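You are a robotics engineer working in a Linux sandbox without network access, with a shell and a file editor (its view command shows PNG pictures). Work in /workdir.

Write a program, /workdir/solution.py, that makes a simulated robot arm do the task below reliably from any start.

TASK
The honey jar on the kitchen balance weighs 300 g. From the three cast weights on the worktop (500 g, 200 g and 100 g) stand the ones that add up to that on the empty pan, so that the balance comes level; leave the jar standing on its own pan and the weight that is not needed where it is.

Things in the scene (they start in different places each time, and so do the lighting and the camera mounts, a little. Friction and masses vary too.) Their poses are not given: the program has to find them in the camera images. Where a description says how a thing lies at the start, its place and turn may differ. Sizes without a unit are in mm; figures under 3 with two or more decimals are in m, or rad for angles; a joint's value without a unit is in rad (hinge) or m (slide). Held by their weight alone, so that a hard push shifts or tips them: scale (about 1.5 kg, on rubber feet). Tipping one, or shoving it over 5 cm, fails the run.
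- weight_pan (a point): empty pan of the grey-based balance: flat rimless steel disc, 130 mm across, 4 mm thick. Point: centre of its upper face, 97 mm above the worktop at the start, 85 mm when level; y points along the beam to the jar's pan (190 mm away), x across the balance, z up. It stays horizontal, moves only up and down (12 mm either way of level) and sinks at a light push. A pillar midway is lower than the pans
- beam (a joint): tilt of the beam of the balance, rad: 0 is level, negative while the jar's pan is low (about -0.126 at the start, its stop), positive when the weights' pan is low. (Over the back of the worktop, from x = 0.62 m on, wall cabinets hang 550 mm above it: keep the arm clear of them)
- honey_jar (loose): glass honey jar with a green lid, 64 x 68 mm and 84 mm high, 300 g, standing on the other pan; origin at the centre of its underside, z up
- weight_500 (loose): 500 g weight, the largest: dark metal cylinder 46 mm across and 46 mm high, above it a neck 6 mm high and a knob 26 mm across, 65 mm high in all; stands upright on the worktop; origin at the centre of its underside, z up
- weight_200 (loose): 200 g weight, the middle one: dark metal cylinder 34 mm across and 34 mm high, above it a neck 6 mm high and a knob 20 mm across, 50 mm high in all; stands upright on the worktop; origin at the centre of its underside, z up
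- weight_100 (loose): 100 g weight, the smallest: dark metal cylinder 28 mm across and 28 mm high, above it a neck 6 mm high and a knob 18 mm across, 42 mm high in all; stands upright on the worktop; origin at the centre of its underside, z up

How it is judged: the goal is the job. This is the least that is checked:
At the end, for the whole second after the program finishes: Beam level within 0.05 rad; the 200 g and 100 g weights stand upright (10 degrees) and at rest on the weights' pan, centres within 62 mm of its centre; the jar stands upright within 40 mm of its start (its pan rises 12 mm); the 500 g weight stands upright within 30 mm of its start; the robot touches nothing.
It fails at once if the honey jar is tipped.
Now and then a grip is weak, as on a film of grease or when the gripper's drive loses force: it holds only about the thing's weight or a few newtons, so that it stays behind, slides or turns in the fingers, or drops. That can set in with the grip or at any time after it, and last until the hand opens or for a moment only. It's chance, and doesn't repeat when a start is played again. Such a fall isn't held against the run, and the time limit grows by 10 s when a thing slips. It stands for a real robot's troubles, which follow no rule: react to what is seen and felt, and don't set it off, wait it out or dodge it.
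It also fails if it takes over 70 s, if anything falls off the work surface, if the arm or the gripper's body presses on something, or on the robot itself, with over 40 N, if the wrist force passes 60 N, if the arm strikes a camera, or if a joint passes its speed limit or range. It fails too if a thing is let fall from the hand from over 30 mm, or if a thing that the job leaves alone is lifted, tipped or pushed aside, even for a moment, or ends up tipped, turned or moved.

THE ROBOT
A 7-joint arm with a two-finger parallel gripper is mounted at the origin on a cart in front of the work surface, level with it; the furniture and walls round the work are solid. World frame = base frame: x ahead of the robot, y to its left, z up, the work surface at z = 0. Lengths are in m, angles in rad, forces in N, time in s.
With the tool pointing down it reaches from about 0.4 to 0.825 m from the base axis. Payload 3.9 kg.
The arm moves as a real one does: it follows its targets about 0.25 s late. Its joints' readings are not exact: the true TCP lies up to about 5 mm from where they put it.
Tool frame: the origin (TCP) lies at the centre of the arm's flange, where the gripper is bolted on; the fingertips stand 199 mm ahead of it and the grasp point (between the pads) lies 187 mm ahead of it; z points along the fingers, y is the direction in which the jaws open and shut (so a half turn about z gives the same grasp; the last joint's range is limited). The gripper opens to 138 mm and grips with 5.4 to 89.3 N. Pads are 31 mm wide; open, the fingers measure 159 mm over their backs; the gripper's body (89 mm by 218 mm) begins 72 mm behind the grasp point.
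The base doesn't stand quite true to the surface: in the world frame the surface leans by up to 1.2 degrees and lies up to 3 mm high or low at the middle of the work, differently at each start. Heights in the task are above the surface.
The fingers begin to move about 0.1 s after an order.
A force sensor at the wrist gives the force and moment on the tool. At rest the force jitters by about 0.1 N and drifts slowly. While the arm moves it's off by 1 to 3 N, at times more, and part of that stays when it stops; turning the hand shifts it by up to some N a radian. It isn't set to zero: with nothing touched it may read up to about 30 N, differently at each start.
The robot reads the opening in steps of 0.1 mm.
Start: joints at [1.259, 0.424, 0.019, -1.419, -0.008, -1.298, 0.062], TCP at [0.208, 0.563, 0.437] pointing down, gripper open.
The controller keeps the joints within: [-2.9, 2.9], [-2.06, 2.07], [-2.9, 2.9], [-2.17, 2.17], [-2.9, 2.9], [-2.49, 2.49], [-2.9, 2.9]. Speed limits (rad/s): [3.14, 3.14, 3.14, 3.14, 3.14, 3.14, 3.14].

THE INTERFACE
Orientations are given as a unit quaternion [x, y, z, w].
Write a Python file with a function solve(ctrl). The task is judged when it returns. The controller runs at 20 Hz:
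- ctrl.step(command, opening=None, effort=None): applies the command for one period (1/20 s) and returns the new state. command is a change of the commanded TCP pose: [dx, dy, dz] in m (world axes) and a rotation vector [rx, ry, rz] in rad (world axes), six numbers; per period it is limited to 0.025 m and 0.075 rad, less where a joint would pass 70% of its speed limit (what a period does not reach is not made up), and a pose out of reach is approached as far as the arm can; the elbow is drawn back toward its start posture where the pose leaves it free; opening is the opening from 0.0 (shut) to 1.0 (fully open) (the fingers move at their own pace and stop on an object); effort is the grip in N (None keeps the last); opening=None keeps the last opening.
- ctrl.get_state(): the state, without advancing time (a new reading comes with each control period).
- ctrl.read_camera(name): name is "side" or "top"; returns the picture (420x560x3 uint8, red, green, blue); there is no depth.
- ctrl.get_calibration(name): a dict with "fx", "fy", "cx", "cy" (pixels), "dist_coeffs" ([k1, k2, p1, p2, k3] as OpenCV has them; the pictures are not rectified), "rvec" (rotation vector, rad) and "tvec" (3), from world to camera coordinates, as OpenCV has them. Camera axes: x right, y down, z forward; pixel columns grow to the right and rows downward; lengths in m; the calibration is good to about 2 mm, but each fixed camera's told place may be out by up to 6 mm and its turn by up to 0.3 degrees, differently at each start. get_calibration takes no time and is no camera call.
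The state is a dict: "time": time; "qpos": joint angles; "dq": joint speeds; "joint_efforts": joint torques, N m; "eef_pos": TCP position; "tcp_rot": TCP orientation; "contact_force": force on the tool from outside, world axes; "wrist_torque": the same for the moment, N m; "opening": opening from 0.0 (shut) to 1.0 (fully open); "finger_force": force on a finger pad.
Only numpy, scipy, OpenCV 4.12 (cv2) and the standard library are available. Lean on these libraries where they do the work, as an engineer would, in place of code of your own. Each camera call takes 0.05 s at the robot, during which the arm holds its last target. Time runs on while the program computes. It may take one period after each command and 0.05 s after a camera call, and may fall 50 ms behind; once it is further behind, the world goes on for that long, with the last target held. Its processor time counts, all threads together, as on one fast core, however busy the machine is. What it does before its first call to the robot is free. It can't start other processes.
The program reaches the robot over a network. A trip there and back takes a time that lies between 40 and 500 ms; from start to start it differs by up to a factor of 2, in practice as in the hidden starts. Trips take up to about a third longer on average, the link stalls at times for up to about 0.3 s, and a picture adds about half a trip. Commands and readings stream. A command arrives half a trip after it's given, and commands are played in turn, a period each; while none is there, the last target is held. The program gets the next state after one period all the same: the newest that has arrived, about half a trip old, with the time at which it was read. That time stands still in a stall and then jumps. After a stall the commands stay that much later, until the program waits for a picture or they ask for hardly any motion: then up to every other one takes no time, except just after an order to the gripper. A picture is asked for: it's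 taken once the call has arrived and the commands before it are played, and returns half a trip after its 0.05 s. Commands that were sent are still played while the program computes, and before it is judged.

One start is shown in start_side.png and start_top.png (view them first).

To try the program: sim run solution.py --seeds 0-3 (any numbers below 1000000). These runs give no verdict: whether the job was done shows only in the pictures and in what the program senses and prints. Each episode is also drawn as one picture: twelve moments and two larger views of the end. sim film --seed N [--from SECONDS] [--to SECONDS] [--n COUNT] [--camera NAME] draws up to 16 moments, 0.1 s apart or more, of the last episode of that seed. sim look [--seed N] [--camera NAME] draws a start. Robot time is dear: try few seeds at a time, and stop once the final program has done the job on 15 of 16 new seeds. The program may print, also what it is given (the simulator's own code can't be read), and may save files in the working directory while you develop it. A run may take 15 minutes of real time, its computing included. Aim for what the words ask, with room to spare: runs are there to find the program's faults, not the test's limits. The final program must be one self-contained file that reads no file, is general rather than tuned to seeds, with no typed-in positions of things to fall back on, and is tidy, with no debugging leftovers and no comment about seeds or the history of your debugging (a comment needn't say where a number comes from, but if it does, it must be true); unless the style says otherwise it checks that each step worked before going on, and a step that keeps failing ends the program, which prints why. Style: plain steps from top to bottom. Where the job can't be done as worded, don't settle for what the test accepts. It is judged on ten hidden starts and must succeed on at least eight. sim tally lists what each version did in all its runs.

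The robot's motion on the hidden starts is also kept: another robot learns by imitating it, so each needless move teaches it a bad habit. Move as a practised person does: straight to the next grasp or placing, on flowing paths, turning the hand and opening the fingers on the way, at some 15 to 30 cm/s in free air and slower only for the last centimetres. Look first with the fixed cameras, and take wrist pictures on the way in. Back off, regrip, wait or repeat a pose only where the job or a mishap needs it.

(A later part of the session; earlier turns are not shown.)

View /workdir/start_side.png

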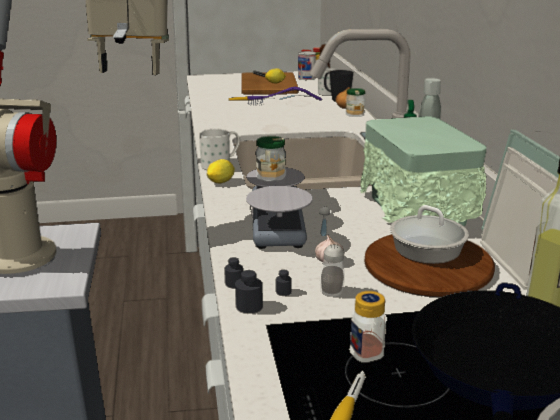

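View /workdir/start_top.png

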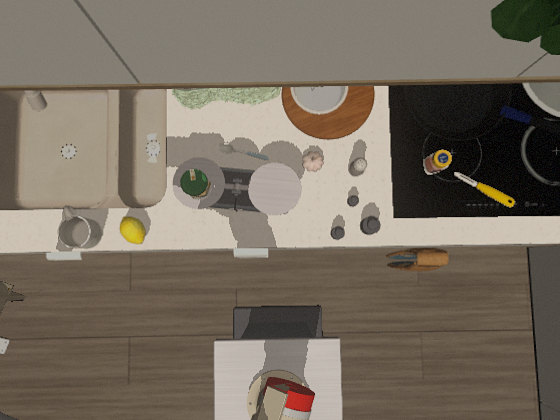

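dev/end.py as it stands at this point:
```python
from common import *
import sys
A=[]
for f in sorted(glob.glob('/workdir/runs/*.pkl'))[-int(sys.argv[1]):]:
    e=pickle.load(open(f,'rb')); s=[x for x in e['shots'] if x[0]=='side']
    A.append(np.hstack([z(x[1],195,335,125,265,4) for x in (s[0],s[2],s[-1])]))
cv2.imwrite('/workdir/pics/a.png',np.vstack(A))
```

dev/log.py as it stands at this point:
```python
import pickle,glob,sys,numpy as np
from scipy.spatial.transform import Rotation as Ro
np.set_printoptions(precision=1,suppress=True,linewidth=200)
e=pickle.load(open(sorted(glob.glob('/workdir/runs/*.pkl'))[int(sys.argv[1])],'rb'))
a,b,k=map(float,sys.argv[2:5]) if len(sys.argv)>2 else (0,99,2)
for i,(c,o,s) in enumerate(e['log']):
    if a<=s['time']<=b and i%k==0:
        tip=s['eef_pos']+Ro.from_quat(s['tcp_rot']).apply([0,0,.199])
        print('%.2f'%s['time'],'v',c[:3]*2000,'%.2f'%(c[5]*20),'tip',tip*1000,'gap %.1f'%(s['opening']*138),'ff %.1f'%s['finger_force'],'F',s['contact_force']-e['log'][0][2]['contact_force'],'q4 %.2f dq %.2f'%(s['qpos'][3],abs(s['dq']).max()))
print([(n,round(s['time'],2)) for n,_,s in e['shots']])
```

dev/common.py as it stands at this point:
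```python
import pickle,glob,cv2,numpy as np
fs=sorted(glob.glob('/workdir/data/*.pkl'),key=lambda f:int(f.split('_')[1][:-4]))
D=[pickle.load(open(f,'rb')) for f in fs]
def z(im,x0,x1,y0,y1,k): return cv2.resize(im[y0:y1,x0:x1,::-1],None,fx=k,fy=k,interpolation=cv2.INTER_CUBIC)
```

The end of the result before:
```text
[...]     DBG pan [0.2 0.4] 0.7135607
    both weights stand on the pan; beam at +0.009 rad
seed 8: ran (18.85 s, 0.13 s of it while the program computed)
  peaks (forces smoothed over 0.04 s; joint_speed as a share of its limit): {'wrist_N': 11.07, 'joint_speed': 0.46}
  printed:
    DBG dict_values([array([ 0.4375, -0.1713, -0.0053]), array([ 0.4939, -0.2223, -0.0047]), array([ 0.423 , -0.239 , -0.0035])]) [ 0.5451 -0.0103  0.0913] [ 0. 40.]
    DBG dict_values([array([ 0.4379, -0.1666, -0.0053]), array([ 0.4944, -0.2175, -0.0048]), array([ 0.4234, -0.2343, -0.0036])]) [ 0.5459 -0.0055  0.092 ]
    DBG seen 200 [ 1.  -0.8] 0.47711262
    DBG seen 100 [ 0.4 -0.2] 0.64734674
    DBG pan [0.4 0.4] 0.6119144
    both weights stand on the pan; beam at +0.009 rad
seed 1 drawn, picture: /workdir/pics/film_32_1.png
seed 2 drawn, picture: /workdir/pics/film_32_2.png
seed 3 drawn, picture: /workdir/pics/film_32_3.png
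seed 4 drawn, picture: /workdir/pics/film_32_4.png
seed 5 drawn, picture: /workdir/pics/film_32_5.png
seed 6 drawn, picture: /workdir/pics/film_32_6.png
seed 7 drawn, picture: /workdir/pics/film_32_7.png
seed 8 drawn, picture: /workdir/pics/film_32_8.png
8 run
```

```bash
cd /workdir; python3 - <<'E'
import pickle,glob,numpy as np
for i,f in enumerate(sorted(glob.glob('runs/*.pkl'))):
    e=pickle.load(open(f,'rb')); print(i,len(e['shots']),e['shots'][-1][2]['time'],e['shots'][2][2]['eef_pos'].round(3))
E
python3 dev/end.py 8; python3 - <<'E'
import cv2,numpy as np
a=cv2.imread('/workdir/pics/a.png');h=a.shape[0]//2
cv2.imwrite('/workdir/pics/a.png',cv2.resize(np.hstack([a[:h],a[h:]]),None,fx=.58,fy=.58,interpolation=cv2.INTER_AREA))
E
```

```text
0 8 17.425 [ 0.451 -0.243  0.314]
1 8 18.5167 [ 0.492 -0.229  0.311]
2 8 16.4167 [ 0.519 -0.212  0.311]
3 8 16.8583 [ 0.454 -0.125  0.313]
4 8 16.125 [ 0.441 -0.102  0.313]
5 9 18.9667 [ 0.542 -0.162  0.314]
6 8 16.85 [ 0.421 -0.22   0.312]
7 8 17.8833 [ 0.425 -0.157  0.311]
8 8 17.7167 [ 0.464 -0.219  0.313]
9 8 17.5167 [ 0.494 -0.222  0.31 ]
```

```bash
cd /workdir; python3 dev/log.py 4 3.5 11 2; python3 dev/log.py 5 5.5 10.5 2
```

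View /workdir/pics/a.png

```text
3.57 v [ 0.1 -0.5 -6. ] -0.00 tip [436.8 -94.  151. ] gap 52.0 ff 0.0 F [0.  0.5 1.1] q4 -1.90 dq 0.38
3.67 v [ 0.  -0.  -2.2] -0.00 tip [ 439.  -101.1  140. ] gap 52.0 ff 0.0 F [-0.5 -1.4  0.6] q4 -1.90 dq 0.24
3.77 v [0. 0. 0.] 0.00 tip [ 440.1 -103.3  129.2] gap 52.0 ff 0.0 F [-1.   0.1  0. ] q4 -1.91 dq 0.19
3.86 v [0. 0. 0.] 0.00 tip [ 440.5 -103.6  121.8] gap 52.0 ff 0.0 F [-0.2 -0.5  0.7] q4 -1.92 dq 0.13
4.30 v [ 0.1  0.2 -1.8] 0.00 tip [442.1 -98.7 112.5] gap 52.0 ff 0.0 F [0.6 0.5 0.2] q4 -1.93 dq 0.04
4.40 v [ 0.2  0.6 -8.4] 0.00 tip [ 441.5 -101.   112.5] gap 52.0 ff 0.0 F [ 0.1 -0.3  0.4] q4 -1.93 dq 0.03
4.50 v [  0.2   0.7 -15.1] 0.00 tip [ 441.4 -101.9  111.9] gap 52.0 ff 0.0 F [-0.3  0.5  1.3] q4 -1.93 dq 0.05
4.60 v [  0.1   0.4 -20.7] 0.00 tip [ 441.4 -102.5  108.7] gap 52.0 ff 0.0 F [ 0.  -0.2  1.4] q4 -1.93 dq 0.13
4.70 v [  0.    0.1 -17.7] 0.00 tip [ 441.5 -103.3  101. ] gap 52.0 ff 0.0 F [-0.1 -1.2  2. ] q4 -1.94 dq 0.26
4.80 v [  0.    0.  -14.3] 0.00 tip [ 441.7 -102.7   87.8] gap 52.0 ff 0.0 F [0.3 0.4 0.2] q4 -1.96 dq 0.37
4.89 v [  0.    0.  -10.9] 0.00 tip [ 441.8 -102.3   73. ] gap 52.0 ff 0.0 F [-0.  -1.   0.5] q4 -1.97 dq 0.40
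5.00 v [ 0.   0.  -7.6] 0.00 tip [ 441.7 -102.    55.5] gap 52.0 ff 0.0 F [-0.9 -0.5 -2.3] q4 -1.99 dq 0.37
5.09 v [ 0.   0.  -4.2] 0.00 tip [ 441.6 -101.9   42.3] gap 52.0 ff 0.0 F [ 0.2 -0.9 -1.6] q4 -2.00 dq 0.32
5.19 v [ 0.   0.  -1.3] 0.00 tip [ 441.5 -101.8   30.5] gap 52.0 ff 0.0 F [ 0.  -0.4 -1. ] q4 -2.01 dq 0.25
5.29 v [0. 0. 0.] 0.00 tip [ 441.5 -101.7   21.8] gap 52.0 ff 0.0 F [-0.5  0.3 -0.9] q4 -2.02 dq 0.18
5.40 v [0. 0. 0.] 0.00 tip [ 441.5 -101.5   16.1] gap 52.0 ff 0.0 F [-0.7  0.4  0. ] q4 -2.02 dq 0.10
5.49 v [0. 0. 0.] 0.00 tip [ 441.6 -101.5   13.6] gap 52.0 ff 0.0 F [-0.6 -0.1  0.1] q4 -2.02 dq 0.05
5.60 v [0. 0. 0.] 0.00 tip [ 441.7 -101.4   12.3] gap 52.0 ff 0.0 F [-0.5  0.1  0.3] q4 -2.02 dq 0.02
5.70 v [0. 0. 0.] 0.00 tip [ 441.7 -101.3   11.7] gap 52.0 ff 0.0 F [-0.2 -0.3  0.5] q4 -2.02 dq 0.01
5.79 v [0. 0. 0.] 0.00 tip [ 441.6 -101.3   11.5] gap 42.8 ff 0.0 F [-0.3 -0.2  0.4] q4 -2.02 dq 0.00
5.89 v [0. 0. 0.] 0.00 tip [ 441.7 -101.3   11.4] gap 33.6 ff 20.0 F [-0.2 -0.5  1. ] q4 -2.02 dq 0.00
6.00 v [0.  0.  4.9] 0.00 tip [ 441.7 -101.3   11.4] gap 33.6 ff 20.0 F [-0.3 -0.1  2.2] q4 -2.02 dq 0.00
6.10 v [ 0.   0.  11.7] 0.00 tip [ 441.7 -101.3   11.4] gap 33.6 ff 20.0 F [-0.3 -0.1  2.1] q4 -2.02 dq 0.00
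6.20 v [ 0.   0.  18.4] 0.00 tip [ 441.7 -101.3   11.4] gap 33.6 ff 20.0 F [ 1.  -0.6  0.3] q4 -2.02 dq 0.04
6.29 v [ 0.  0. 25.] 0.00 tip [437.5 -99.4  12.5] gap 33.6 ff 20.0 F [-0.1 -0.9 -3.9] q4 -2.02 dq 0.25
6.39 v [ 0.   0.  23.7] 0.00 tip [432.7 -97.3  21.5] gap 33.6 ff 20.0 F [-3.   1.4 -3.6] q4 -2.02 dq 0.25
6.50 v [ 1.1  2.  20.3] 0.00 tip [436.7 -98.8  39. ] gap 33.6 ff 20.0 F [-0.3 -1.  -2.2] q4 -2.01 dq 0.31
6.59 v [ 4.1  7.3 15.1] 0.00 tip [438.5 -98.9  57.5] gap 33.6 ff 20.0 F [-0.2 -0.9 -2.5] q4 -1.99 dq 0.53
6.70 v [ 7.2 12.8  9.1] 0.00 tip [438.8 -98.5  80.3] gap 33.6 ff 20.0 F [ 0.3  0.2 -2.9] q4 -1.97 dq 0.51
6.80 v [10.8 19.1  2.8] 0.00 tip [440.4 -96.3 100. ] gap 33.6 ff 20.0 F [ 1.3  0.  -1.5] q4 -1.94 dq 0.45
6.89 v [12.7 22.5  0. ] 0.00 tip [443.3 -91.6 114.8] gap 33.6 ff 20.0 F [-0.2 -0.7 -0. ] q4 -1.92 dq 0.36
7.00 v [11.1 19.6  0. ] 0.00 tip [448.7 -83.6 127.2] gap 33.6 ff 20.0 F [ 0.2 -1.4 -0.7] q4 -1.90 dq 0.40
7.09 v [ 9.4 16.7 -0.8] 0.00 tip [456.  -73.3 132.9] gap 33.6 ff 20.0 F [-0.9 -3.3 -2. ] q4 -1.88 dq 0.50
7.20 v [ 7.5 13.3 -4.2] 0.00 tip [468.5 -51.9 138.9] gap 33.6 ff 20.0 F [-0.  -0.9 -0.9] q4 -1.86 dq 0.45
7.30 v [ 4.9  8.7 -7.5] 0.00 tip [480.5 -29.9 140.6] gap 33.6 ff 20.0 F [ 0.8 -0.8 -0.3] q4 -1.84 dq 0.41
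7.40 v [ 2.   3.5 -8.2] 0.00 tip [490.1 -12.3 139.9] gap 33.6 ff 20.0 F [-0.3 -0.3 -1.7] q4 -1.82 dq 0.34
7.49 v [ 0.5  0.8 -5.8] 0.00 tip [496.9   0.5 137.2] gap 33.6 ff 20.0 F [ 0.6  0.4 -1.2] q4 -1.81 dq 0.27
7.60 v [ 0.   0.1 -2.1] 0.00 tip [503.6  12.1 131.1] gap 33.6 ff 20.0 F [ 0.8 -0.1 -1. ] q4 -1.80 dq 0.17
7.70 v [0. 0. 0.] 0.00 tip [508.   18.6 124.5] gap 33.6 ff 20.0 F [ 0.2  0.4 -2.4] q4 -1.80 dq 0.12
7.80 v [0. 0. 0.] 0.00 tip [510.9  21.9 119.4] gap 33.6 ff 20.0 F [-0.5 -0.1 -1.9] q4 -1.80 dq 0.10
7.90 v [0. 0. 0.] 0.00 tip [513.   24.7 116.6] gap 33.6 ff 20.0 F [-1.  -0.5 -2. ] q4 -1.80 dq 0.06
8.00 v [0. 0. 0.] 0.00 tip [514.4  25.6 115.4] gap 33.6 ff 20.0 F [-0.1 -0.4 -1.4] q4 -1.80 dq 0.05
8.10 v [0. 0. 0.] 0.00 tip [515.4  25.8 115.1] gap 33.6 ff 20.0 F [ 0.1 -0.3 -1. ] q4 -1.80 dq 0.04
8.20 v [0. 0. 0.] 0.00 tip [516.   25.8 114.8] gap 33.6 ff 20.0 F [-0.1 -0.2 -1.1] q4 -1.80 dq 0.04
8.30 v [0. 0. 0.] 0.00 tip [514.7  25.5 113.7] gap 33.6 ff 20.0 F [-0.6  0.1 -2. ] q4 -1.80 dq 0.04
8.40 v [0. 0. 0.] 0.00 tip [513.8  25.3 112.8] gap 33.6 ff 20.0 F [-0.  -0.2 -1.7] q4 -1.80 dq 0.04
8.50 v [0. 0. 0.] 0.00 tip [513.4  25.2 112.2] gap 34.7 ff 0.0 F [ 0.1 -0.6 -0.8] q4 -1.80 dq 0.04
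8.60 v [0.  0.  1.8] 0.00 tip [513.4  25.  111.9] gap 52.3 ff 0.0 F [ 0.4 -0.5 -0.2] q4 -1.80 dq 0.03
8.69 v [0.  0.  8.1] 0.00 tip [513.   25.  111.4] gap 57.2 ff 0.0 F [-0.  -0.6  0.1] q4 -1.80 dq 0.04
8.80 v [ 0.   0.  13.6] 0.00 tip [512.9  25.  111.2] gap 57.9 ff 0.0 F [-0.1 -0.7 -0.3] q4 -1.80 dq 0.03
8.89 v [ 0.   0.  10.6] 0.00 tip [512.6  25.  113.3] gap 58.0 ff 0.0 F [ 0.7 -0.2 -0.1] q4 -1.80 dq 0.11
9.00 v [0.  0.  7.3] 0.00 tip [507.9  24.6 118.9] gap 58.0 ff 0.0 F [-1.7 -0.3 -0.9] q4 -1.80 dq 0.30
9.10 v [0. 0. 4.] 0.00 tip [507.3  24.6 129.4] gap 58.0 ff 0.0 F [-1.1 -0.6  0.3] q4 -1.79 dq 0.20
9.20 v [0.  0.  1.3] 0.00 tip [512.2  25.  140.2] gap 58.0 ff 0.0 F [ 0.5  0.2 -1. ] q4 -1.78 dq 0.12
9.47 v [-0.4 -4.9  0. ] 0.00 tip [512.9  25.2 155.9] gap 58.0 ff 0.0 F [ 0.  -0.4  0.4] q4 -1.76 dq 0.06
9.57 v [ -0.9 -11.7   0. ] 0.00 tip [512.8  25.2 157.3] gap 58.0 ff 0.0 F [-0.2 -0.5  0.3] q4 -1.75 dq 0.03
9.68 v [ -1.4 -18.5   0. ] 0.00 tip [512.7  24.  158.1] gap 58.0 ff 0.0 F [-0.1  0.4  0.4] q4 -1.75 dq 0.07
9.78 v [ -1.9 -25.2   0. ] 0.00 tip [512.9  19.  158.7] gap 57.9 ff 0.0 F [-0.4 -0.2 -0.1] q4 -1.75 dq 0.16
9.88 v [ -2.1 -27.4   0. ] 0.00 tip [513.3   9.3 159.5] gap 57.3 ff 0.0 F [-0.5  1.1 -0.4] q4 -1.75 dq 0.28
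9.97 v [ -2.1 -27.4   0. ] 0.00 tip [513.4  -4.3 160.1] gap 56.3 ff 0.0 F [-0.2  0.   1.5] q4 -1.75 dq 0.38
10.07 v [ -2.1 -27.4   0. ] 0.00 tip [512.4 -28.2 160.4] gap 54.7 ff 0.0 F [ 0.  -0.5  0.6] q4 -1.75 dq 0.48
10.17 v [ -2.  -26.1   0. ] 0.00 tip [510.2 -51.5 160.7] gap 52.9 ff 0.0 F [ 0.6 -0.7  0.7] q4 -1.75 dq 0.52
10.27 v [ -1.7 -22.8  -0.2] 0.00 tip [506.4 -77.6 161.2] gap 50.8 ff 0.0 F [ 0.  -1.3  0.1] q4 -1.75 dq 0.54
10.37 v [ -1.4 -18.6  -5.4] 0.00 tip [ 502.9 -104.1  162.4] gap 49.0 ff 0.0 F [-0.7 -1.4  0.5] q4 -1.75 dq 0.53
10.47 v [ -1.  -12.9 -11.4] 0.00 tip [ 500.9 -131.8  162.6] gap 47.5 ff 0.0 F [-1.  -0.6  0. ] q4 -1.73 dq 0.48
10.57 v [ -0.5  -7.2 -17.8] 0.00 tip [ 499.1 -154.8  161.1] gap 46.6 ff 0.0 F [-0.2 -0.1 -0.2] q4 -1.72 dq 0.42
10.68 v [ -0.1  -0.9 -25. ] 0.00 tip [ 497.  -174.8  156. ] gap 46.2 ff 0.0 F [0.5 0.4 0.1] q4 -1.72 dq 0.36
10.77 v [  0.    0.  -22.7] 0.00 tip [ 495.3 -190.5  147.7] gap 46.1 ff 0.0 F [-0.3  0.1  0.9] q4 -1.72 dq 0.30
10.87 v [  0.    0.  -19.4] 0.00 tip [ 499.3 -206.6  133.6] gap 46.0 ff 0.0 F [ 1.1 -4.9 -0.1] q4 -1.72 dq 0.54
10.97 v [  0.   0. -16.] 0.00 tip [ 498.9 -210.5  111.9] gap 46.0 ff 0.0 F [-0.3  0.2  0.8] q4 -1.74 dq 0.41
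[('top', 0.12), ('side', 0.29), ('top', 4.08), ('side', 4.25), ('side', 9.38), ('side', 15.79), ('top', 15.96), ('side', 16.12)]
5.50 v [0. 0. 0.] 0.00 tip [ 539.4 -165.5   24.3] gap 52.0 ff 0.0 F [-1.3 -0.7 -0.4] q4 -1.73 dq 0.13
5.60 v [0. 0. 0.] 0.00 tip [ 539.6 -164.9   19.7] gap 52.0 ff 0.0 F [-1.5  0.4 -0.6] q4 -1.74 dq 0.07
5.70 v [0. 0. 0.] 0.00 tip [ 539.6 -165.1   17.6] gap 52.0 ff 0.0 F [-1.6 -0.4 -0.3] q4 -1.74 dq 0.05
5.80 v [0. 0. 0.] 0.00 tip [ 539.6 -165.3   16.6] gap 52.0 ff 0.0 F [-1.2 -0.4  0.1] q4 -1.74 dq 0.05
5.90 v [0. 0. 0.] 0.00 tip [ 539.5 -165.3   15.9] gap 47.6 ff 0.0 F [-1.6 -0.2 -0. ] q4 -1.74 dq 0.05
6.00 v [0. 0. 0.] 0.00 tip [ 539.4 -165.5   15.5] gap 33.6 ff 20.0 F [-2.  -0.   2.7] q4 -1.74 dq 0.04
6.10 v [0.  0.  1.8] 0.00 tip [ 539.4 -165.5   15.4] gap 33.6 ff 20.0 F [-2.8  0.8  8.7] q4 -1.74 dq 0.04
6.20 v [0.  0.  8.3] 0.00 tip [ 539.7 -165.5   14. ] gap 33.9 ff 7.0 F [-1.8 -0.2 -0. ] q4 -1.75 dq 0.10
6.30 v [ 0.   0.  14.9] 0.00 tip [ 539.5 -165.6   13.8] gap 33.9 ff 5.5 F [-1.4 -0.   0.7] q4 -1.75 dq 0.04
6.40 v [ 0.   0.  21.6] 0.00 tip [ 539.1 -165.5   15.6] gap 33.9 ff 5.5 F [-1.2  0.5 -1.1] q4 -1.75 dq 0.10
6.50 v [ 0.   0.  24.8] 0.00 tip [ 535.6 -165.    23.8] gap 33.8 ff 5.5 F [-0.6 -1.5 -2.3] q4 -1.75 dq 0.29
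6.60 v [-0.   0.6 21.4] 0.00 tip [ 532.6 -163.7   38.7] gap 27.7 ff 0.0 F [-2.5  0.2 -1.6] q4 -1.74 dq 0.31
6.70 v [0. 0. 0.] 0.00 tip [ 534.9 -164.1   58.7] gap 23.5 ff 0.0 F [-2.8 -2.6  0.4] q4 -1.72 dq 0.39
6.80 v [0. 0. 0.] 0.00 tip [ 536.3 -164.4   78.8] gap 27.5 ff 0.0 F [-1.6  0.4 -0.2] q4 -1.70 dq 0.32
6.90 v [0. 0. 0.] 0.00 tip [ 536.6 -164.3   91. ] gap 49.7 ff 0.0 F [-1.1 -0.3  0.1] q4 -1.69 dq 0.18
7.00 v [0.  0.  1.8] 0.00 tip [ 537.3 -164.5   97.2] gap 57.0 ff 0.0 F [-1.  -0.4  0.4] q4 -1.69 dq 0.08
7.24 v [ 0.  -0.  -1.8] 0.00 tip [ 538.5 -164.9  103. ] gap 58.0 ff 0.0 F [-1.4 -0.6 -0.4] q4 -1.68 dq 0.03
7.34 v [ 0.  -0.1 -8.3] 0.00 tip [ 538.9 -165.   104.1] gap 58.0 ff 0.0 F [-1.6 -0.3  0.1] q4 -1.68 dq 0.02
7.44 v [  0.   -0.1 -14.9] 0.00 tip [ 539.1 -165.   104.1] gap 57.6 ff 0.0 F [-1.6 -0.4  0. ] q4 -1.68 dq 0.03
7.54 v [  0.   -0.1 -19.1] 0.00 tip [ 540.8 -165.3  103.9] gap 57.3 ff 0.0 F [-3.3  0.1  0.3] q4 -1.68 dq 0.16
7.64 v [  0.   -0.  -15.8] 0.00 tip [ 547.3 -167.3   98.3] gap 56.2 ff 0.0 F [ 0.5 -1.3  1.1] q4 -1.69 dq 0.34
7.74 v [  0.   -0.  -12.5] 0.00 tip [ 543.1 -166.2   82.5] gap 54.7 ff 0.0 F [-1.5 -1.3  1.9] q4 -1.70 dq 0.20
7.84 v [ 0.   0.  -9.1] 0.00 tip [ 541.3 -166.1   66.4] gap 53.4 ff 0.0 F [-1.7  0.8  0.4] q4 -1.72 dq 0.33
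7.94 v [ 0.   0.  -5.8] 0.00 tip [ 541.3 -166.5   52. ] gap 52.6 ff 0.0 F [-0.5 -0.7  1.2] q4 -1.73 dq 0.29
8.04 v [ 0.   0.  -2.1] 0.00 tip [ 540.7 -166.4   39. ] gap 52.2 ff 0.0 F [-2.1  0.  -0.9] q4 -1.74 dq 0.23
8.14 v [0. 0. 0.] 0.00 tip [ 540.1 -166.    28.9] gap 52.0 ff 0.0 F [-0.9  0.1  0. ] q4 -1.75 dq 0.17
8.24 v [0. 0. 0.] 0.00 tip [ 539.8 -165.8   22.3] gap 52.0 ff 0.0 F [-1.6  0.3 -0.9] q4 -1.75 dq 0.10
8.34 v [0. 0. 0.] 0.00 tip [ 539.7 -165.5   18.8] gap 52.0 ff 0.0 F [-1.1 -0.8 -0.3] q4 -1.76 dq 0.05
8.44 v [0. 0. 0.] 0.00 tip [ 539.7 -165.1   17.1] gap 52.0 ff 0.0 F [-1.4 -0.2 -0.4] q4 -1.76 dq 0.03
8.54 v [0. 0. 0.] 0.00 tip [ 539.7 -164.8   16.3] gap 52.0 ff 0.0 F [-1.4  0.  -0.2] q4 -1.76 dq 0.02
8.64 v [0. 0. 0.] 0.00 tip [ 539.7 -165.1   16. ] gap 37.1 ff 0.0 F [-1.5 -0.2  0.1] q4 -1.76 dq 0.02
8.74 v [0. 0. 0.] 0.00 tip [ 539.6 -165.1   15.9] gap 33.6 ff 20.0 F [-1.6  0.2  2.2] q4 -1.76 dq 0.02
8.84 v [0.  0.  4.9] 0.00 tip [ 539.6 -165.1   15.9] gap 33.6 ff 20.0 F [-2.   0.4  4.6] q4 -1.76 dq 0.02
8.94 v [ 0.   0.  11.6] 0.00 tip [ 539.6 -165.    15.9] gap 33.6 ff 20.0 F [-2.7  0.5  6.3] q4 -1.76 dq 0.01
9.04 v [ 0.   0.  18.2] 0.00 tip [ 539.6 -165.1   15.9] gap 33.6 ff 20.0 F [-1.8  0.3  5.9] q4 -1.76 dq 0.02
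9.14 v [ 0.   0.  24.8] 0.00 tip [ 538.5 -164.7   17.2] gap 33.6 ff 20.0 F [-0.3 -0.  -2.8] q4 -1.76 dq 0.18
9.24 v [ 0.   0.  23.1] 0.00 tip [ 531.3 -163.4   27.6] gap 33.6 ff 20.0 F [-3.4  1.1 -1.5] q4 -1.76 dq 0.44
9.34 v [-0.1  3.2 19.5] 0.00 tip [ 533.6 -164.4   45.9] gap 33.6 ff 20.0 F [-1.6 -1.1 -2.3] q4 -1.74 dq 0.32
9.44 v [-0.2  9.3 14. ] 0.00 tip [ 536.8 -165.2   67. ] gap 33.6 ff 20.0 F [-0.8 -0.1 -0.9] q4 -1.73 dq 0.45
9.54 v [-0.3 15.8  8.2] 0.00 tip [ 536.3 -165.3   87.7] gap 33.6 ff 20.0 F [-1.4 -0.2 -1.5] q4 -1.71 dq 0.41
9.64 v [-0.5 23.   1.7] 0.00 tip [ 536.3 -161.8  106. ] gap 33.6 ff 20.0 F [-1.6 -1.6 -1.8] q4 -1.69 dq 0.33
9.74 v [-0.6 27.3  0. ] 0.00 tip [ 536.1 -152.7  120.3] gap 33.6 ff 20.0 F [-1.  -1.8 -1. ] q4 -1.69 dq 0.24
9.84 v [-0.5 25.7  0. ] 0.00 tip [ 537.3 -136.9  130.7] gap 33.6 ff 20.0 F [-1.1 -1.9 -0.9] q4 -1.69 dq 0.35
9.94 v [-0.5 22.4  0. ] 0.00 tip [ 539.5 -115.5  138.3] gap 33.6 ff 20.0 F [-1.2 -1.1 -1.6] q4 -1.69 dq 0.44
10.04 v [-0.4 19.  -0.9] 0.00 tip [542.2 -91.5 141.1] gap 33.6 ff 20.0 F [ 0.7 -0.6 -1.2] q4 -1.70 dq 0.46
10.14 v [-0.3 15.2 -4.2] 0.00 tip [541.5 -66.8 142. ] gap 33.6 ff 20.0 F [ 0.2 -1.3 -1. ] q4 -1.71 dq 0.44
10.24 v [-0.2  9.8 -7.6] 0.00 tip [539.4 -42.5 142. ] gap 33.6 ff 20.0 F [-0.9 -0.5 -0.3] q4 -1.71 dq 0.41
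10.34 v [-0.1  4.  -8.2] 0.00 tip [538.3 -19.5 140.3] gap 33.6 ff 20.0 F [ 0.   1.1 -1.4] q4 -1.72 dq 0.32
10.44 v [-0.   0.9 -5.7] 0.00 tip [538.   -6.  137.2] gap 33.6 ff 20.0 F [-1.3  0.  -0.6] q4 -1.73 dq 0.25
[('top', 0.1), ('side', 0.23), ('top', 4.33), ('side', 4.45), ('side', 7.19), ('side', 12.03), ('side', 18.71), ('top', 18.83), ('side', 18.97)]
```

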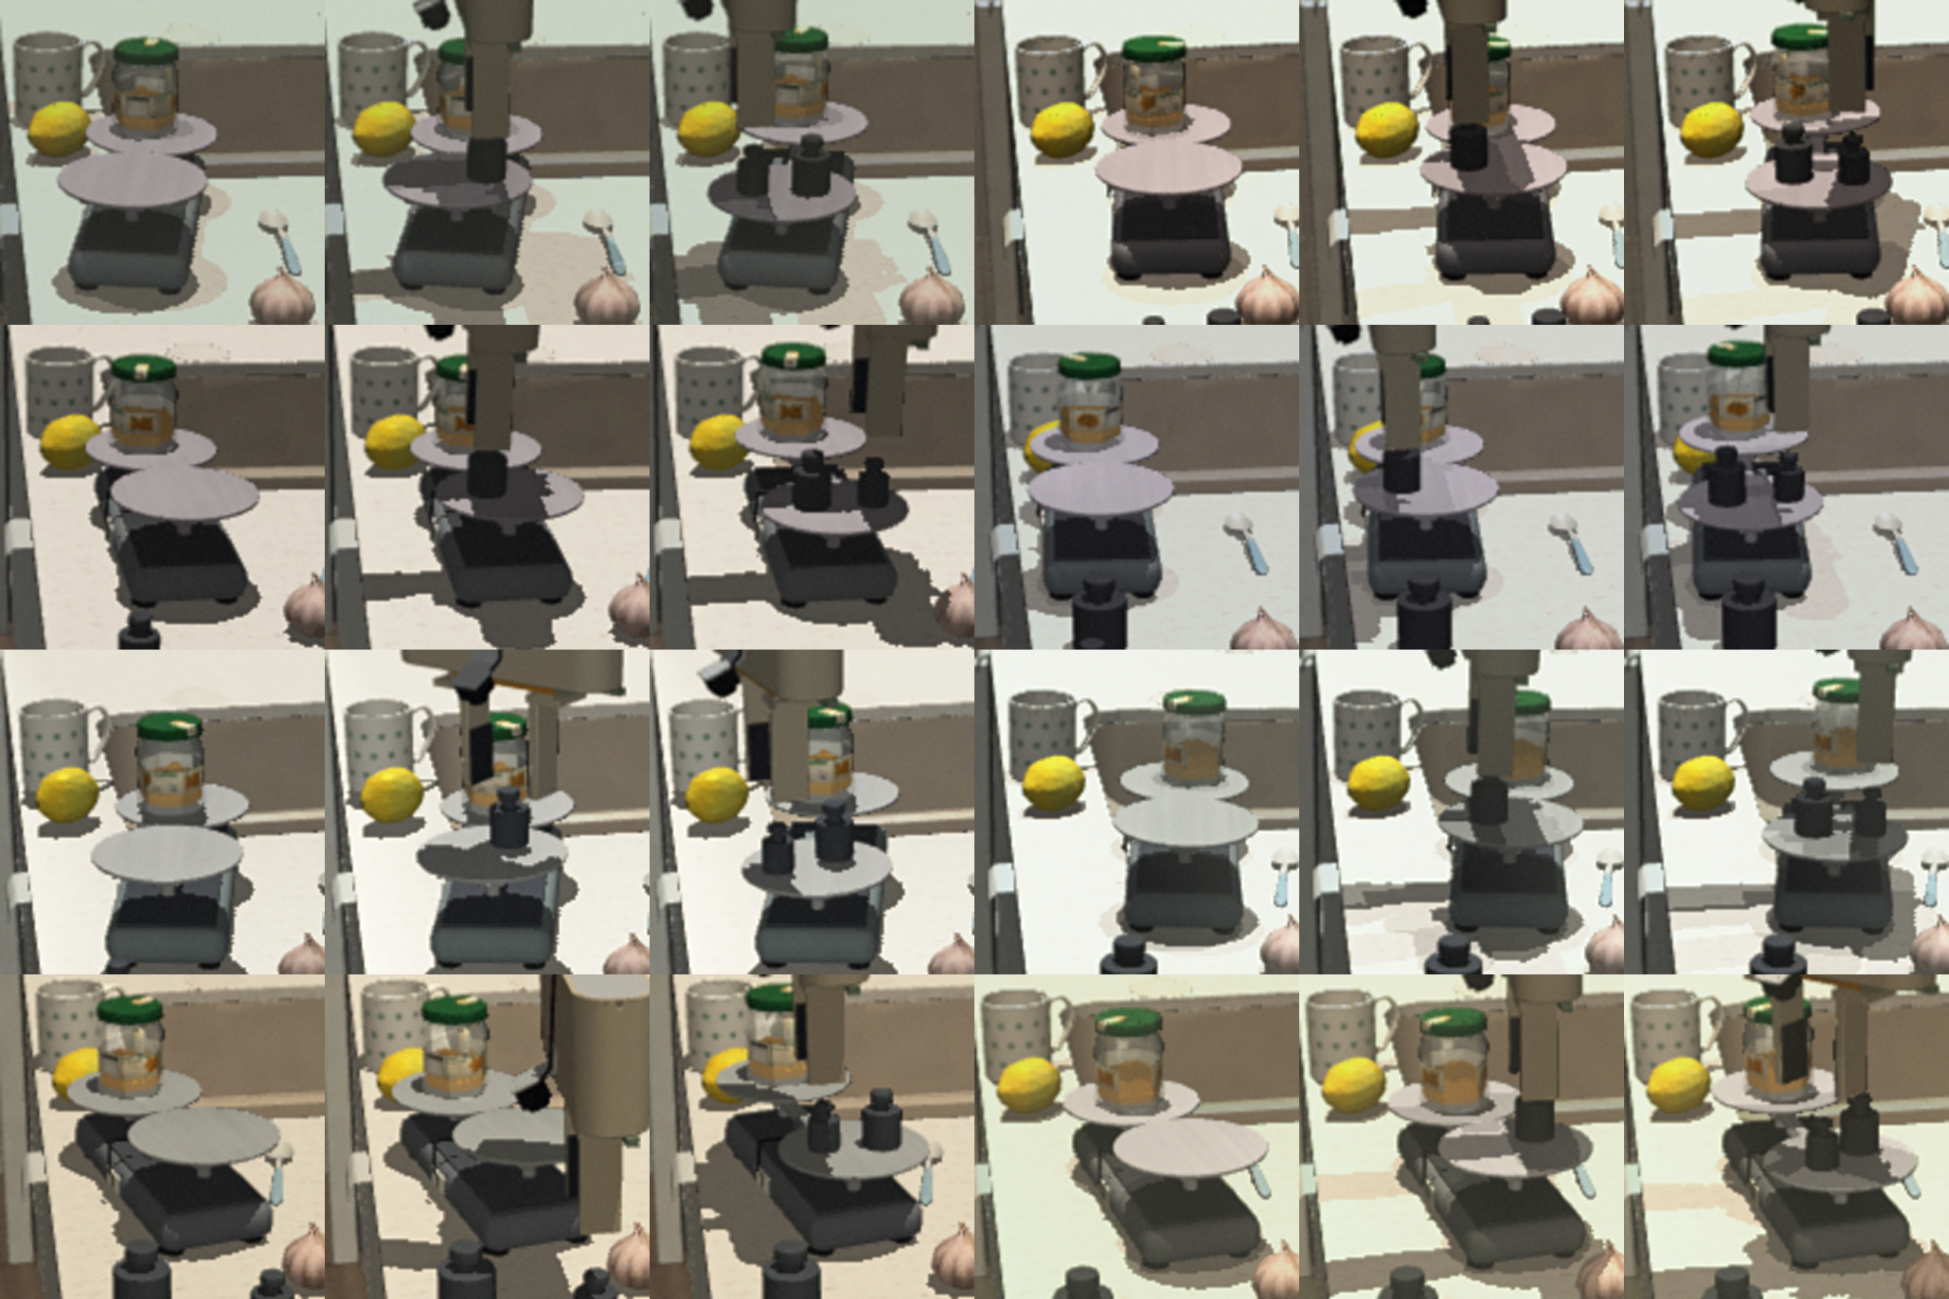

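```bash
cd /workdir; cat > dev/g.py <<'E'
from common import *
e=pickle.load(open(sorted(glob.glob('/workdir/runs/*.pkl'))[4],'rb')); s=[x for x in e['shots'] if x[0]=='side']
a=np.hstack([z(x[1],230,315,160,235,7) for x in (s[0],s[2],s[-1])])
t=[x for x in e['shots'] if x[0]=='top']
b=np.hstack([z(x[1],240,325,150,225,7) for x in t])
cv2.imwrite('/workdir/pics/a.png',np.vstack([a,b]))
E
python3 dev/g.py
```

View /workdir/pics/a.png

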